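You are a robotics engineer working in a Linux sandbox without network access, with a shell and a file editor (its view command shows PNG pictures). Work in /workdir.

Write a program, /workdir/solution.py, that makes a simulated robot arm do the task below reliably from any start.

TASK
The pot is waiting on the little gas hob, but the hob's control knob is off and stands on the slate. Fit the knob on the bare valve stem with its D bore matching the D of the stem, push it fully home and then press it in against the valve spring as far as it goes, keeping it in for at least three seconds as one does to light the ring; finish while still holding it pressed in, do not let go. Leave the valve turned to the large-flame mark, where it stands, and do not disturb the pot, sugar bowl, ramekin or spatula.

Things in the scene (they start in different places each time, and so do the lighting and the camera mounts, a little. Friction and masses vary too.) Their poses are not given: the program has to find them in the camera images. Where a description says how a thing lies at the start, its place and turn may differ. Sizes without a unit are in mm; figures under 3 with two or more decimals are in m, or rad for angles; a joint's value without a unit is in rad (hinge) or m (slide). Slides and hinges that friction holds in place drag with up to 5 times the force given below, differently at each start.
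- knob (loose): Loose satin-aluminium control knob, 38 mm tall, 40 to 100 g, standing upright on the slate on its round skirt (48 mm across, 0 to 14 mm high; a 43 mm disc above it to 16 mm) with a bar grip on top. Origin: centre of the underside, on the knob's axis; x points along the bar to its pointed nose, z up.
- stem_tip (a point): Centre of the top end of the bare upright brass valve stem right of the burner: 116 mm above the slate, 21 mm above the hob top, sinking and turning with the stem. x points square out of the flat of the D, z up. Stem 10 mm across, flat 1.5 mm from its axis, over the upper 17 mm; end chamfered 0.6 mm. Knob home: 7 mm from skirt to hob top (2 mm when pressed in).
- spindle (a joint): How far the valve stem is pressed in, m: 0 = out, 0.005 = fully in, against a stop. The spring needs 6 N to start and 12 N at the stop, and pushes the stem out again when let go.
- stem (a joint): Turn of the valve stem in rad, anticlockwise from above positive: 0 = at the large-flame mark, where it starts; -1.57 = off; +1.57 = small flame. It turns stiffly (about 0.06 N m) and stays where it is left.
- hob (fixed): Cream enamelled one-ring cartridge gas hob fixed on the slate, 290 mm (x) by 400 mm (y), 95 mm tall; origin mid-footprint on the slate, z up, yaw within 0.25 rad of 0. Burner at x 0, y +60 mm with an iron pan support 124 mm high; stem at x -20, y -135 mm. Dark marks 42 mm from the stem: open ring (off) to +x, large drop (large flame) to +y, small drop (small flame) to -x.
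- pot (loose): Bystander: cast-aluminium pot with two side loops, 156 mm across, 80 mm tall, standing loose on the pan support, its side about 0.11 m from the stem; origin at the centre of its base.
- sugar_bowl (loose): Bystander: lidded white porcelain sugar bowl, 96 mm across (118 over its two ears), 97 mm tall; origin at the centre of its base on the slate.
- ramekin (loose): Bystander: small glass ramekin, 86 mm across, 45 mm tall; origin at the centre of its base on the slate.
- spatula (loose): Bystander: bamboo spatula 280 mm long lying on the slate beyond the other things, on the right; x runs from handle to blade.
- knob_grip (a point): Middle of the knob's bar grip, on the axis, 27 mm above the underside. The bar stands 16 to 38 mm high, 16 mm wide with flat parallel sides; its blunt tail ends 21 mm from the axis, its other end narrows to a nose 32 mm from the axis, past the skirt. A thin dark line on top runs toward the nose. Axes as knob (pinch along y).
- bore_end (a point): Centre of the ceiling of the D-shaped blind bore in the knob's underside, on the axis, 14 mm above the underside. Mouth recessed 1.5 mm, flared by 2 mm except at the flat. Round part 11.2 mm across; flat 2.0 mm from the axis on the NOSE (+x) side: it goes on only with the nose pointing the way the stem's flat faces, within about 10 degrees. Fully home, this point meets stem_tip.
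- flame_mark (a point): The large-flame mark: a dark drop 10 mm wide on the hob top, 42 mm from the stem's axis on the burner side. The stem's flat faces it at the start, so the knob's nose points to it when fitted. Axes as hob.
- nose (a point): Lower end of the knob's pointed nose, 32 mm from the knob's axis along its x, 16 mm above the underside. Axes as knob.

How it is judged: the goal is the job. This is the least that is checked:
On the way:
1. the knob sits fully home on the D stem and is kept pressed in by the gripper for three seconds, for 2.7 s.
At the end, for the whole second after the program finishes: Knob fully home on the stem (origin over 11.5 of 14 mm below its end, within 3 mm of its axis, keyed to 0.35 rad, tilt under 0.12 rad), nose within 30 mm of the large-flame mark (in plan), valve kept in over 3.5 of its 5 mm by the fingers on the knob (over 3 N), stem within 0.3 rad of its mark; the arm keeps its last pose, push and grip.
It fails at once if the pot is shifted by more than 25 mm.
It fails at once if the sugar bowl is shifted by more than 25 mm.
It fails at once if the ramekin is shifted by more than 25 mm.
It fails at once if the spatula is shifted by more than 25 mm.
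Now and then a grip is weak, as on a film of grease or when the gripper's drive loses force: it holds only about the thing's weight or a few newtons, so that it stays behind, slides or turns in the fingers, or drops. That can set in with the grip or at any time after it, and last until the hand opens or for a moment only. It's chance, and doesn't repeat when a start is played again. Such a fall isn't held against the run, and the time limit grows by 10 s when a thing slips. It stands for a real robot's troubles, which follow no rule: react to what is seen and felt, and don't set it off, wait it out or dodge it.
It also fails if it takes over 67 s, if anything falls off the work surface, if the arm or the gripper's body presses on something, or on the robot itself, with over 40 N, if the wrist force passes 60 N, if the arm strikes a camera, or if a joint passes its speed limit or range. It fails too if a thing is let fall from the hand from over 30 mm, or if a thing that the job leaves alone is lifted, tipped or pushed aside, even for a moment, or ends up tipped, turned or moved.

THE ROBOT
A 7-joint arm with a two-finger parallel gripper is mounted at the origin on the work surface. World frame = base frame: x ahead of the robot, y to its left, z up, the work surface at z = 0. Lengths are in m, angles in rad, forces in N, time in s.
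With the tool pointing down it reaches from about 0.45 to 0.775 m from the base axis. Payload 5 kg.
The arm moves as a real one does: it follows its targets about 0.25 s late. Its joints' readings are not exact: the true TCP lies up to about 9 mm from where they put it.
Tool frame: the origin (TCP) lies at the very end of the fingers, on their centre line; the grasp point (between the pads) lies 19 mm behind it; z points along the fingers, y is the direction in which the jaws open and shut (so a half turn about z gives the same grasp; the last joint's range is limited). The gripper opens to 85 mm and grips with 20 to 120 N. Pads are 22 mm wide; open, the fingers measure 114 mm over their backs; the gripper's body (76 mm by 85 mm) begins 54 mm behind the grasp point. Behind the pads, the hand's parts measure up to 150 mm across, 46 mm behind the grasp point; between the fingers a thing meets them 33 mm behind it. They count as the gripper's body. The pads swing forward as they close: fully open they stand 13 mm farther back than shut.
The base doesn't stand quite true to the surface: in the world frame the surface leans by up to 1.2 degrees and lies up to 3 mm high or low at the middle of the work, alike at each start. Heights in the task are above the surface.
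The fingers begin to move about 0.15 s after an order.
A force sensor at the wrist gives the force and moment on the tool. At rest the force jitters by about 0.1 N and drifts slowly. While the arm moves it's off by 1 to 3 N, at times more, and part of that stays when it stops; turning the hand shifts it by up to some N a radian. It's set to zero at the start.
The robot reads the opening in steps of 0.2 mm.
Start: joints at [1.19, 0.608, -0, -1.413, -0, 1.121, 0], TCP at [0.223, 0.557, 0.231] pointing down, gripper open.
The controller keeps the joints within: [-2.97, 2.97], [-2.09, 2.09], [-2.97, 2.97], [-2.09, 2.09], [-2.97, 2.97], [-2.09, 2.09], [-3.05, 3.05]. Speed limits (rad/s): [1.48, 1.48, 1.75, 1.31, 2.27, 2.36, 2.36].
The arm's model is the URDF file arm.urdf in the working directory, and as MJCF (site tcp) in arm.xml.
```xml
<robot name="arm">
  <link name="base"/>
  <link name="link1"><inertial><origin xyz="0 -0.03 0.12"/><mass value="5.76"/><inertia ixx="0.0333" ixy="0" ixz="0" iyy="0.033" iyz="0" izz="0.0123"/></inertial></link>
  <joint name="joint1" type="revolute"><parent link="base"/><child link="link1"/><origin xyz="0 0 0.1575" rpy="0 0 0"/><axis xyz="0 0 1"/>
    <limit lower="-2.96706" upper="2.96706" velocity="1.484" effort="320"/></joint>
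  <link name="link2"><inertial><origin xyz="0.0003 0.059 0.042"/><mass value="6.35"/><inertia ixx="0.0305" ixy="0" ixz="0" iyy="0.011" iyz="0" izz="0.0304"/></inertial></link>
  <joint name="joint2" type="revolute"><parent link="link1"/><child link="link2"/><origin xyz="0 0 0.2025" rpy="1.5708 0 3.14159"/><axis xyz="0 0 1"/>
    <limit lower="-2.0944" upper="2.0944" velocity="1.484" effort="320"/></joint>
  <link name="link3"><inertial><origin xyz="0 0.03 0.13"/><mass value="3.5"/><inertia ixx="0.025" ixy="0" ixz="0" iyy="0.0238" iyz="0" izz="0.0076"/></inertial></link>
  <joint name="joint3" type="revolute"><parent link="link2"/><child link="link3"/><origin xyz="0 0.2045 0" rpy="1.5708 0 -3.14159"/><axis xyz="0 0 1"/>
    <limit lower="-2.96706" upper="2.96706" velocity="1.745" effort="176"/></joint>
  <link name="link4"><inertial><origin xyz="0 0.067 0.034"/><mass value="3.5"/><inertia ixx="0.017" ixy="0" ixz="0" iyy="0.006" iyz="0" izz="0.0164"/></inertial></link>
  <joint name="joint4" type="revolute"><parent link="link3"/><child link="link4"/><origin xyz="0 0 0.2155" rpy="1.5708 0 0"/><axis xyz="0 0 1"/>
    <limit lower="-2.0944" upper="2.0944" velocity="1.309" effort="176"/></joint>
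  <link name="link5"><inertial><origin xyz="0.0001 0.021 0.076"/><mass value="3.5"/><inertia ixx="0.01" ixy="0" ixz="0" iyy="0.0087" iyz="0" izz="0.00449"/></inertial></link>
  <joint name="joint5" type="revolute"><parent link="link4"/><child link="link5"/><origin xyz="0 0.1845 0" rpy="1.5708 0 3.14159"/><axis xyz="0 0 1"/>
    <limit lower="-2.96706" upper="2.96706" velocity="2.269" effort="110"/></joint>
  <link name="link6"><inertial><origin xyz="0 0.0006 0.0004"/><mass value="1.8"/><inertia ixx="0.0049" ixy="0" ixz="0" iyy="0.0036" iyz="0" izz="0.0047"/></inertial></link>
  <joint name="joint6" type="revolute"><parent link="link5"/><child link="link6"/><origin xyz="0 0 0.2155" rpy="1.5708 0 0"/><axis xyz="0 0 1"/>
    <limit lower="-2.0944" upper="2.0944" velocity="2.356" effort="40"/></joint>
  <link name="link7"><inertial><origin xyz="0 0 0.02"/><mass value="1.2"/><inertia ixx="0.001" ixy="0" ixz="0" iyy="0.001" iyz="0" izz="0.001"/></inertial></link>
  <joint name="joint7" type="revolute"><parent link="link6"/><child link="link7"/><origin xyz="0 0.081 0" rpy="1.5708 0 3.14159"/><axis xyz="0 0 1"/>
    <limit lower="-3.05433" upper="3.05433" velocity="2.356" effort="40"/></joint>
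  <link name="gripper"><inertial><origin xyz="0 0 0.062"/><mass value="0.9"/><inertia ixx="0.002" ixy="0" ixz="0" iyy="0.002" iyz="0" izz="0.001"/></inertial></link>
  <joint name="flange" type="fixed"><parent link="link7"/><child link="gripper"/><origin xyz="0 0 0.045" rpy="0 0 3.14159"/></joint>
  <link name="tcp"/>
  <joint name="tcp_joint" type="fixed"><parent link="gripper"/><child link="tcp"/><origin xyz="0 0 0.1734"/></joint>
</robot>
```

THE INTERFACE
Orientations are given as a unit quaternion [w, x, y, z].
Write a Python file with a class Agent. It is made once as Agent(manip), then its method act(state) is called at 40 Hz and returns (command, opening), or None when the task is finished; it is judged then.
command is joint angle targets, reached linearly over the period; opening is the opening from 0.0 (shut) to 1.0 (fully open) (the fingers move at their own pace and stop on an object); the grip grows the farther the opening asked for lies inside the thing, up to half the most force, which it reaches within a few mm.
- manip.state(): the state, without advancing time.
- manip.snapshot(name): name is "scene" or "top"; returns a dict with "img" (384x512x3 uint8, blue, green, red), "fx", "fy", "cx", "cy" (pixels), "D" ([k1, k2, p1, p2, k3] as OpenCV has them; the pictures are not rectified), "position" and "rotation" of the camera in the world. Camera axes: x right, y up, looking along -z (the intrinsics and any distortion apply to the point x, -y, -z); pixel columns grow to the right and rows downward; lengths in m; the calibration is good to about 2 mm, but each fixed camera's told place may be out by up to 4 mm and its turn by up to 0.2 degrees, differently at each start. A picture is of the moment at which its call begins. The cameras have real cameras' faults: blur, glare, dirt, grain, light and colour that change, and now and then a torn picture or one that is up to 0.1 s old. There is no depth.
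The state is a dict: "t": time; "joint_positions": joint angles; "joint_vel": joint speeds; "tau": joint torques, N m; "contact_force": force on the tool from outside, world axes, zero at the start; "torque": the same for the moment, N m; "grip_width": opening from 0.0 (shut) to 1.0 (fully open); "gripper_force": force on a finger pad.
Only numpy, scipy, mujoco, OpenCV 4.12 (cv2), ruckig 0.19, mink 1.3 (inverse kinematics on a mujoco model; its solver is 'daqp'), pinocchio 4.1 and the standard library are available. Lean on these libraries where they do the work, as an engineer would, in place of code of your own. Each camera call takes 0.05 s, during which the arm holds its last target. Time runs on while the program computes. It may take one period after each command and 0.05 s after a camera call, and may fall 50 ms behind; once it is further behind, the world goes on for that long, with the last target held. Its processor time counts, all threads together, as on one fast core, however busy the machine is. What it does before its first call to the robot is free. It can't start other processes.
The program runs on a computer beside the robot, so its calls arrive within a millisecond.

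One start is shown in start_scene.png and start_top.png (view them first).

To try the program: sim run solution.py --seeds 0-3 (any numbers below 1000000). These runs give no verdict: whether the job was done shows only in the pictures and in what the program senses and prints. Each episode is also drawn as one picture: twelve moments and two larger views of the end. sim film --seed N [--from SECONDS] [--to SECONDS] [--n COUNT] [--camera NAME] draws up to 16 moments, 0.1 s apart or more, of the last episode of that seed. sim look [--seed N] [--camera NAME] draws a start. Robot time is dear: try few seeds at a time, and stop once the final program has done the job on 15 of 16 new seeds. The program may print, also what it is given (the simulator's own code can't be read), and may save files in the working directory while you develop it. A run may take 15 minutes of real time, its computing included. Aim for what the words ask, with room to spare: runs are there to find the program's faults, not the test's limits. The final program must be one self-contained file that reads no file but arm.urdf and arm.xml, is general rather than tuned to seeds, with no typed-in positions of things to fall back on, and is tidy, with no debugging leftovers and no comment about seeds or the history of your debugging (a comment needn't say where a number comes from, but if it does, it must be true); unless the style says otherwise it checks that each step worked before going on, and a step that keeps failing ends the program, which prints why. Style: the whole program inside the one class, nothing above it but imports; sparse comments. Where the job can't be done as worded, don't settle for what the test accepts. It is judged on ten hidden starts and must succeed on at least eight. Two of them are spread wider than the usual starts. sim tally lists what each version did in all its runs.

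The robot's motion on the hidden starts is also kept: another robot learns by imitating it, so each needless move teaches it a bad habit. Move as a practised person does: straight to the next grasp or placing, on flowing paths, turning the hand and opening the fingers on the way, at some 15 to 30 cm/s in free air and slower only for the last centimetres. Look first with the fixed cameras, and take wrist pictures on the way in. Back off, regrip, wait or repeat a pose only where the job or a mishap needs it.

View /workdir/start_scene.png

View /workdir/start_top.png

```bash
cd /workdir; ls -la; cat arm.xml; sim --help; nproc; which python python3
```

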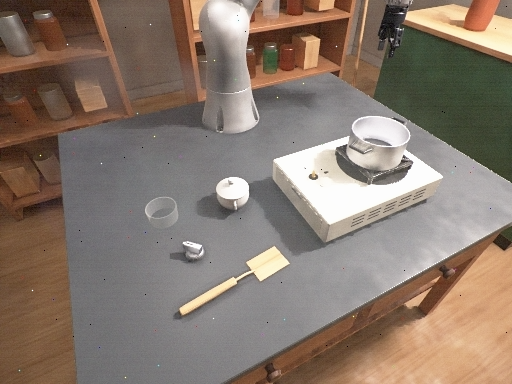

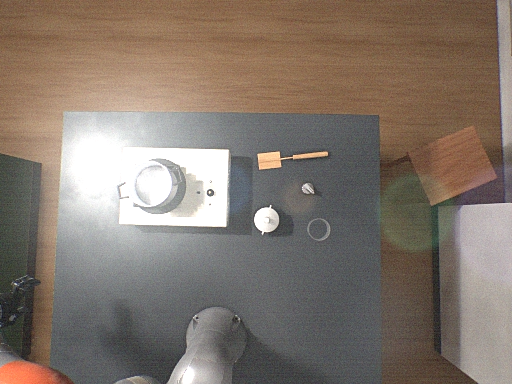

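```text
total 676
drwxr-xr-x  3 agent agent   4096 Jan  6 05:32 .
drwxr-xr-x 23 root  root    4096 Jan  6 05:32 ..
-rw-r--r--  1 agent agent   3293 Jan  1  1970 arm.urdf
-rw-r--r--  1 agent agent   2247 Jan  1  1970 arm.xml
drwxr-xr-x  2 agent agent   4096 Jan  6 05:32 pics
-rw-r--r--  1 agent agent 309881 Jan  1  1970 start_scene.png
-rw-r--r--  1 agent agent 356482 Jan  1  1970 start_top.png
<mujoco model="arm">
  <compiler angle="radian" eulerseq="XYZ"/>
  <worldbody>
    <body name="link1" pos="0 0 0.1575" euler="0 0 0">
      <joint name="joint1" axis="0 0 1" range="-2.96706 2.96706" armature="6.59"/>
      <inertial pos="0 -0.03 0.12" mass="5.76" fullinertia="0.0333 0.033 0.0123 0 0 0"/>
      <body name="link2" pos="0 0 0.2025" euler="1.5708 0 3.14159">
        <joint name="joint2" axis="0 0 1" range="-2.0944 2.0944" armature="6.58"/>
        <inertial pos="0.0003 0.059 0.042" mass="6.35" fullinertia="0.0305 0.011 0.0304 0 0 0"/>
        <body name="link3" pos="0 0.2045 0" euler="1.5708 0 -3.14159">
          <joint name="joint3" axis="0 0 1" range="-2.96706 2.96706" armature="3.12"/>
          <inertial pos="0 0.03 0.13" mass="3.5" fullinertia="0.025 0.0238 0.0076 0 0 0"/>
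          <body name="link4" pos="0 0 0.2155" euler="1.5708 0 0">
            <joint name="joint4" axis="0 0 1" range="-2.0944 2.0944" armature="3.12"/>
            <inertial pos="0 0.067 0.034" mass="3.5" fullinertia="0.017 0.006 0.0164 0 0 0"/>
            <body name="link5" pos="0 0.1845 0" euler="1.5708 0 3.14159">
              <joint name="joint5" axis="0 0 1" range="-2.96706 2.96706" armature="1.76"/>
              <inertial pos="0.0001 0.021 0.076" mass="3.5" fullinertia="0.01 0.0087 0.00449 0 0 0"/>
              <body name="link6" pos="0 0 0.2155" euler="1.5708 0 0">
                <joint name="joint6" axis="0 0 1" range="-2.0944 2.0944" armature="0.512"/>
                <inertial pos="0 0.0006 0.0004" mass="1.8" fullinertia="0.0049 0.0036 0.0047 0 0 0"/>
                <body name="link7" pos="0 0.081 0" euler="1.5708 0 3.14159">
                  <joint name="joint7" axis="0 0 1" range="-3.05433 3.05433" armature="0.504"/>
                  <inertial pos="0 0 0.02" mass="1.2" fullinertia="0.001 0.001 0.001 0 0 0"/>
                  <body name="gripper" pos="0 0 0.045" euler="0 0 3.14159">
                    <inertial pos="0 0 0.062" mass="0.9" diaginertia="0.002 0.002 0.001"/>
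                    <site name="tcp" pos="0 0 0.1734"/>
                  </body>
                </body>
              </body>
            </body>
          </body>
        </body>
      </body>
    </body>
  </worldbody>
</mujoco>usage: sim [-h] {run,look,film,tally} ...

positional arguments:
  {run,look,film,tally}

options:
  -h, --help            show this help message and exit
4
/bin/python
/bin/python3
```

```bash
cd /workdir; for c in run look film tally; do sim $c --help; done; ls pics; python -c "import matplotlib; print(matplotlib.__version__)"; python -V
```

```text
usage: sim run [-h] [--seeds SEEDS] [--film] program

positional arguments:
  program

options:
  -h, --help     show this help message and exit
  --seeds SEEDS
  --film
usage: sim look [-h] [--seed SEED] [--camera CAMERA]

options:
  -h, --help       show this help message and exit
  --seed SEED
  --camera CAMERA
usage: sim film [-h] [--seed SEED] [--from START] [--to STOP] [--n N]
                [--camera CAMERA]

options:
  -h, --help       show this help message and exit
  --seed SEED
  --from START
  --to STOP
  --n N
  --camera CAMERA
usage: sim tally [-h] [program]

positional arguments:
  program

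options:
  -h, --help  show this help message and exit
Python 3.13.15
Traceback (most recent call last):
  File "<string>", line 1, in <module>
    import matplotlib; print(matplotlib.__version__)
    ^^^^^^^^^^^^^^^^^
ModuleNotFoundError: No module named 'matplotlib'
```

```bash
cd /workdir; mkdir -p data dev; cat > dev/grab.py <<'E'
import pickle, os, glob
class Agent:
    def __init__(s, manip):
        s.m = manip
    def act(s, state):
        d = {'scene': [], 'top': [], 'state': state}
        for i in range(6):
            for c in ('scene', 'top'):
                d[c].append(s.m.snapshot(c))
        n = len(glob.glob('/workdir/data/s*.pkl'))
        import hashlib
        pickle.dump(d, open('/workdir/data/s%s.pkl' % hashlib.md5(d['top'][0]['img'].tobytes()).hexdigest()[:6], 'wb'))
        print(hashlib.md5(d['top'][0]['img'].tobytes()).hexdigest()[:6], state)
        for c in ('scene', 'top'):
            print({k: v for k, v in d[c][0].items() if k != 'img'})
        return None
E
time sim run dev/grab.py --seeds 0-3; ls data pics
```

```text
seed 0: ran (1.9 s)
  peaks (forces smoothed over 0.04 s; joint_speed as a share of its limit): {'wrist_N': 0.03, 'joint_speed': 0.0}
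  printed:
    4ab985 {'t': 0.0, 'joint_positions': array([ 1.18998496e+00,  6.07791736e-01,  2.89472930e-05, -1.41319388e+00,
            5.43562570e-08,  1.12055915e+00,  2.85226173e-05]), 'joint_vel': array([-0.00138553, -0.00066285, -0.00094319, -0.00023311,  0.00035427,
            0.00201294,  0.00024103]), 'tau': array([-8.94122258e-01, -5.83525222e+01, -8.44904510e-01,  2.39104248e+01,
           -6.81959373e-01,  2.44378010e-03,  7.32128823e-03]), 'contact_force': array([0., 0., 0.]), 'torque': array([-0.00376118, -0.00243287, -0.00565742]), 'gripper_force': 0.0, 'grip_width': 0.9994379391100702}
    {'fx': 309.36, 'fy': 308.93600000000004, 'cx': 262.17199999999997, 'cy': 195.292, 'D': array([0., 0., 0., 0., 0.]), 'position': array([ 1.06295713, -0.4058298 ,  0.66416331]), 'rotation': array([0.78827478, 0.32787335, 0.19649314, 0.48219537])}
    {'fx': 313.576, 'fy': 313.208, 'cx': 259.348, 'cy': 194.332, 'D': array([-5.293e-02,  5.821e-02,  7.000e-05,  2.400e-04, -1.911e-02]), 'position': array([ 0.50722303, -0.16366338,  1.23739489]), 'rotation': array([-0.70466607, -0.02148551,  0.01607329,  0.70903156])}
seed 1: ran (1.9 s)
  peaks (forces smoothed over 0.04 s; joint_speed as a share of its limit): {'wrist_N': 0.03, 'joint_speed': 0.0}
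  printed:
    24e310 {'t': 0.0, 'joint_positions': array([ 1.19000328e+00,  6.07808529e-01,  3.39273218e-06, -1.41321212e+00,
            5.23068429e-06,  1.12060762e+00, -7.69626940e-06]), 'joint_vel': array([-0.00119538, -0.00017994,  0.00153765,  0.00089179,  0.0005175 ,
            0.00102593,  0.00061356]), 'tau': array([-8.93053570e-01, -5.83445701e+01, -8.41081670e-01,  2.39198909e+01,
           -6.74875787e-01,  5.49792473e-03,  7.19678050e-03]), 'contact_force': array([0., 0., 0.]), 'torque': array([ 0.0055828 , -0.01277318,  0.00377908]), 'gripper_force': 0.0, 'grip_width': 0.9994379391100702}
    {'fx': 309.36, 'fy': 308.93600000000004, 'cx': 262.17199999999997, 'cy': 195.292, 'D': array([0., 0., 0., 0., 0.]), 'position': array([ 1.06443227, -0.42745484,  0.62746073]), 'rotation': array([0.79033752, 0.35083098, 0.19864336, 0.46132964])}
    {'fx': 313.576, 'fy': 313.208, 'cx': 259.348, 'cy': 194.332, 'D': array([-5.293e-02,  5.821e-02,  7.000e-05,  2.400e-04, -1.911e-02]), 'position': array([ 0.49247281, -0.15407812,  1.26032561]), 'rotation': array([-0.69941898, -0.02582651,  0.01859567,  0.714003  ])}
seed 2: ran (1.9 s)
  peaks (forces smoothed over 0.04 s; joint_speed as a share of its limit): {'wrist_N': 0.03, 'joint_speed': 0.0}
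  printed:
    f1b042 {'t': 0.0, 'joint_positions': array([ 1.19002795e+00,  6.07809157e-01,  1.51780404e-05, -1.41319559e+00,
           -1.47054775e-05,  1.12062232e+00,  4.51563484e-06]), 'joint_vel': array([ 0.00072536,  0.00033887,  0.00091296, -0.00118108,  0.00035698,
            0.00036245,  0.00021162]), 'tau': array([-8.94265716e-01, -5.83518692e+01, -8.52966638e-01,  2.39103381e+01,
           -6.79780824e-01,  2.98347446e-03, -1.28011196e-03]), 'contact_force': array([0., 0., 0.]), 'torque': array([ 0.00140601,  0.00733524, -0.00399504]), 'gripper_force': 0.0, 'grip_width': 0.9994379391100702}
    {'fx': 309.36, 'fy': 308.93600000000004, 'cx': 262.17199999999997, 'cy': 195.292, 'D': array([0., 0., 0., 0., 0.]), 'position': array([ 1.08275342, -0.40115846,  0.65171635]), 'rotation': array([0.78555529, 0.32344875, 0.20800806, 0.48478493])}
    {'fx': 313.576, 'fy': 313.208, 'cx': 259.348, 'cy': 194.332, 'D': array([-5.293e-02,  5.821e-02,  7.000e-05,  2.400e-04, -1.911e-02]), 'position': array([ 0.50218739, -0.13619801,  1.26346288]), 'rotation': array([ 0.71229915,  0.01489797, -0.02576447, -0.70124473])}
seed 3: ran (1.9 s)
  peaks (forces smoothed over 0.04 s; joint_speed as a share of its limit): {'wrist_N': 0.03, 'joint_speed': 0.0}
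  printed:
    420a3f {'t': 0.0, 'joint_positions': array([ 1.19001018e+00,  6.07805860e-01, -3.12394377e-06, -1.41319767e+00,
            2.98929548e-05,  1.12059796e+00,  1.02937393e-05]), 'joint_vel': array([ 4.66165960e-05,  5.95501432e-04, -1.22900900e-04, -8.78327361e-04,
           -2.73000440e-04, -7.52264712e-04,  4.20457177e-05]), 'tau': array([-8.86192311e-01, -5.83484734e+01, -8.48814960e-01,  2.39030759e+01,
           -6.79987563e-01,  7.59904430e-03,  8.85640751e-03]), 'contact_force': array([0., 0., 0.]), 'torque': array([-0.00371559, -0.00516535, -0.00789871]), 'gripper_force': 0.0, 'grip_width': 0.9994379391100702}
    {'fx': 309.36, 'fy': 308.93600000000004, 'cx': 262.17199999999997, 'cy': 195.292, 'D': array([0., 0., 0., 0., 0.]), 'position': array([ 1.08133959, -0.41706166,  0.65270199]), 'rotation': array([0.78742466, 0.32986114, 0.20187742, 0.47999953])}
    {'fx': 313.576, 'fy': 313.208, 'cx': 259.348, 'cy': 194.332, 'D': array([-5.293e-02,  5.821e-02,  7.000e-05,  2.400e-04, -1.911e-02]), 'position': array([ 0.51546424, -0.15313264,  1.2644582 ]), 'rotation': array([ 0.71503192,  0.01749976, -0.00259096, -0.69886794])}
4 run
data:
s24e310.pkl
s420a3f.pkl
s4ab985.pkl
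sf1b042.pkl

pics:

real	0m7.407s
user	0m0.028s
sys	0m0.000s
```

```bash
cd /workdir; sim run dev/grab.py --seeds 4-23 | grep -A2 '^seed' | grep -oE "^seed [0-9]+|^    [0-9a-f]{6} " | paste - - > dev/map.txt; printf 'seed 0: 4ab985\nseed 1 24e310\nseed 2 f1b042\nseed 3 420a3f\n' | tr -d : >> dev/map.txt; while read a n h; do mv data/s$h.pkl data/$n.pkl; done < dev/map.txt; ls data
cat > dev/m.py <<'E'
import pickle,cv2,numpy as np
for c in ('scene','top'):
  for p in range(2):
    ims=[]
    for n in range(p*12,p*12+12):
        d=pickle.load(open(f'data/{n}.pkl','rb'))
        im=d[c][0]['img'].copy(); cv2.putText(im,str(n),(5,20),0,.7,(0,255,255),2); ims.append(im)
    cv2.imwrite(f'dev/{c}{p}.png',np.vstack([np.hstack(ims[i*4:i*4+4]) for i in range(3)]))
E
python dev/m.py
```

View /workdir/dev/scene0.png

View /workdir/dev/top0.png

View /workdir/dev/scene1.png

View /workdir/dev/top1.png

```text
0.pkl
1.pkl
2.pkl
3.pkl
s062f95.pkl
s370f32.pkl
s4bef94.pkl
s534ec4.pkl
s5e411a.pkl
s69295c.pkl
s6af323.pkl
s6c1028.pkl
s760491.pkl
s7f9bf8.pkl
s8613d9.pkl
s8816dc.pkl
sa4254d.pkl
sa86d3f.pkl
sb788ab.pkl
sbe4977.pkl
sd2125b.pkl
se2d198.pkl
se96d6f.pkl
sea6cdc.pkl
mv: target 'data/4.pkl': No such file or directory
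mv: target 'data/6.pkl': No such file or directory
mv: target 'data/8.pkl': No such file or directory
mv: target 'data/10.pkl': No such file or directory
mv: target 'data/12.pkl': No such file or directory
mv: target 'data/14.pkl': No such file or directory
mv: target 'data/16.pkl': No such file or directory
mv: target 'data/18.pkl': No such file or directory
mv: target 'data/20.pkl': No such file or directory
mv: target 'data/22.pkl': No such file or directory
Traceback (most recent call last):
  File "/workdir/dev/m.py", line 6, in <module>
    d=pickle.load(open(f'data/{n}.pkl','rb'))
                  ~~~~^^^^^^^^^^^^^^^^^^^^^^
FileNotFoundError: [Errno 2] No such file or directory: 'data/4.pkl'
```

```text
The path /workdir/dev/scene0.png does not exist. Please provide a valid path.
```

```text
The path /workdir/dev/top0.png does not exist. Please provide a valid path.
```

```text
The path /workdir/dev/scene1.png does not exist. Please provide a valid path.
```

```text
The path /workdir/dev/top1.png does not exist. Please provide a valid path.
```

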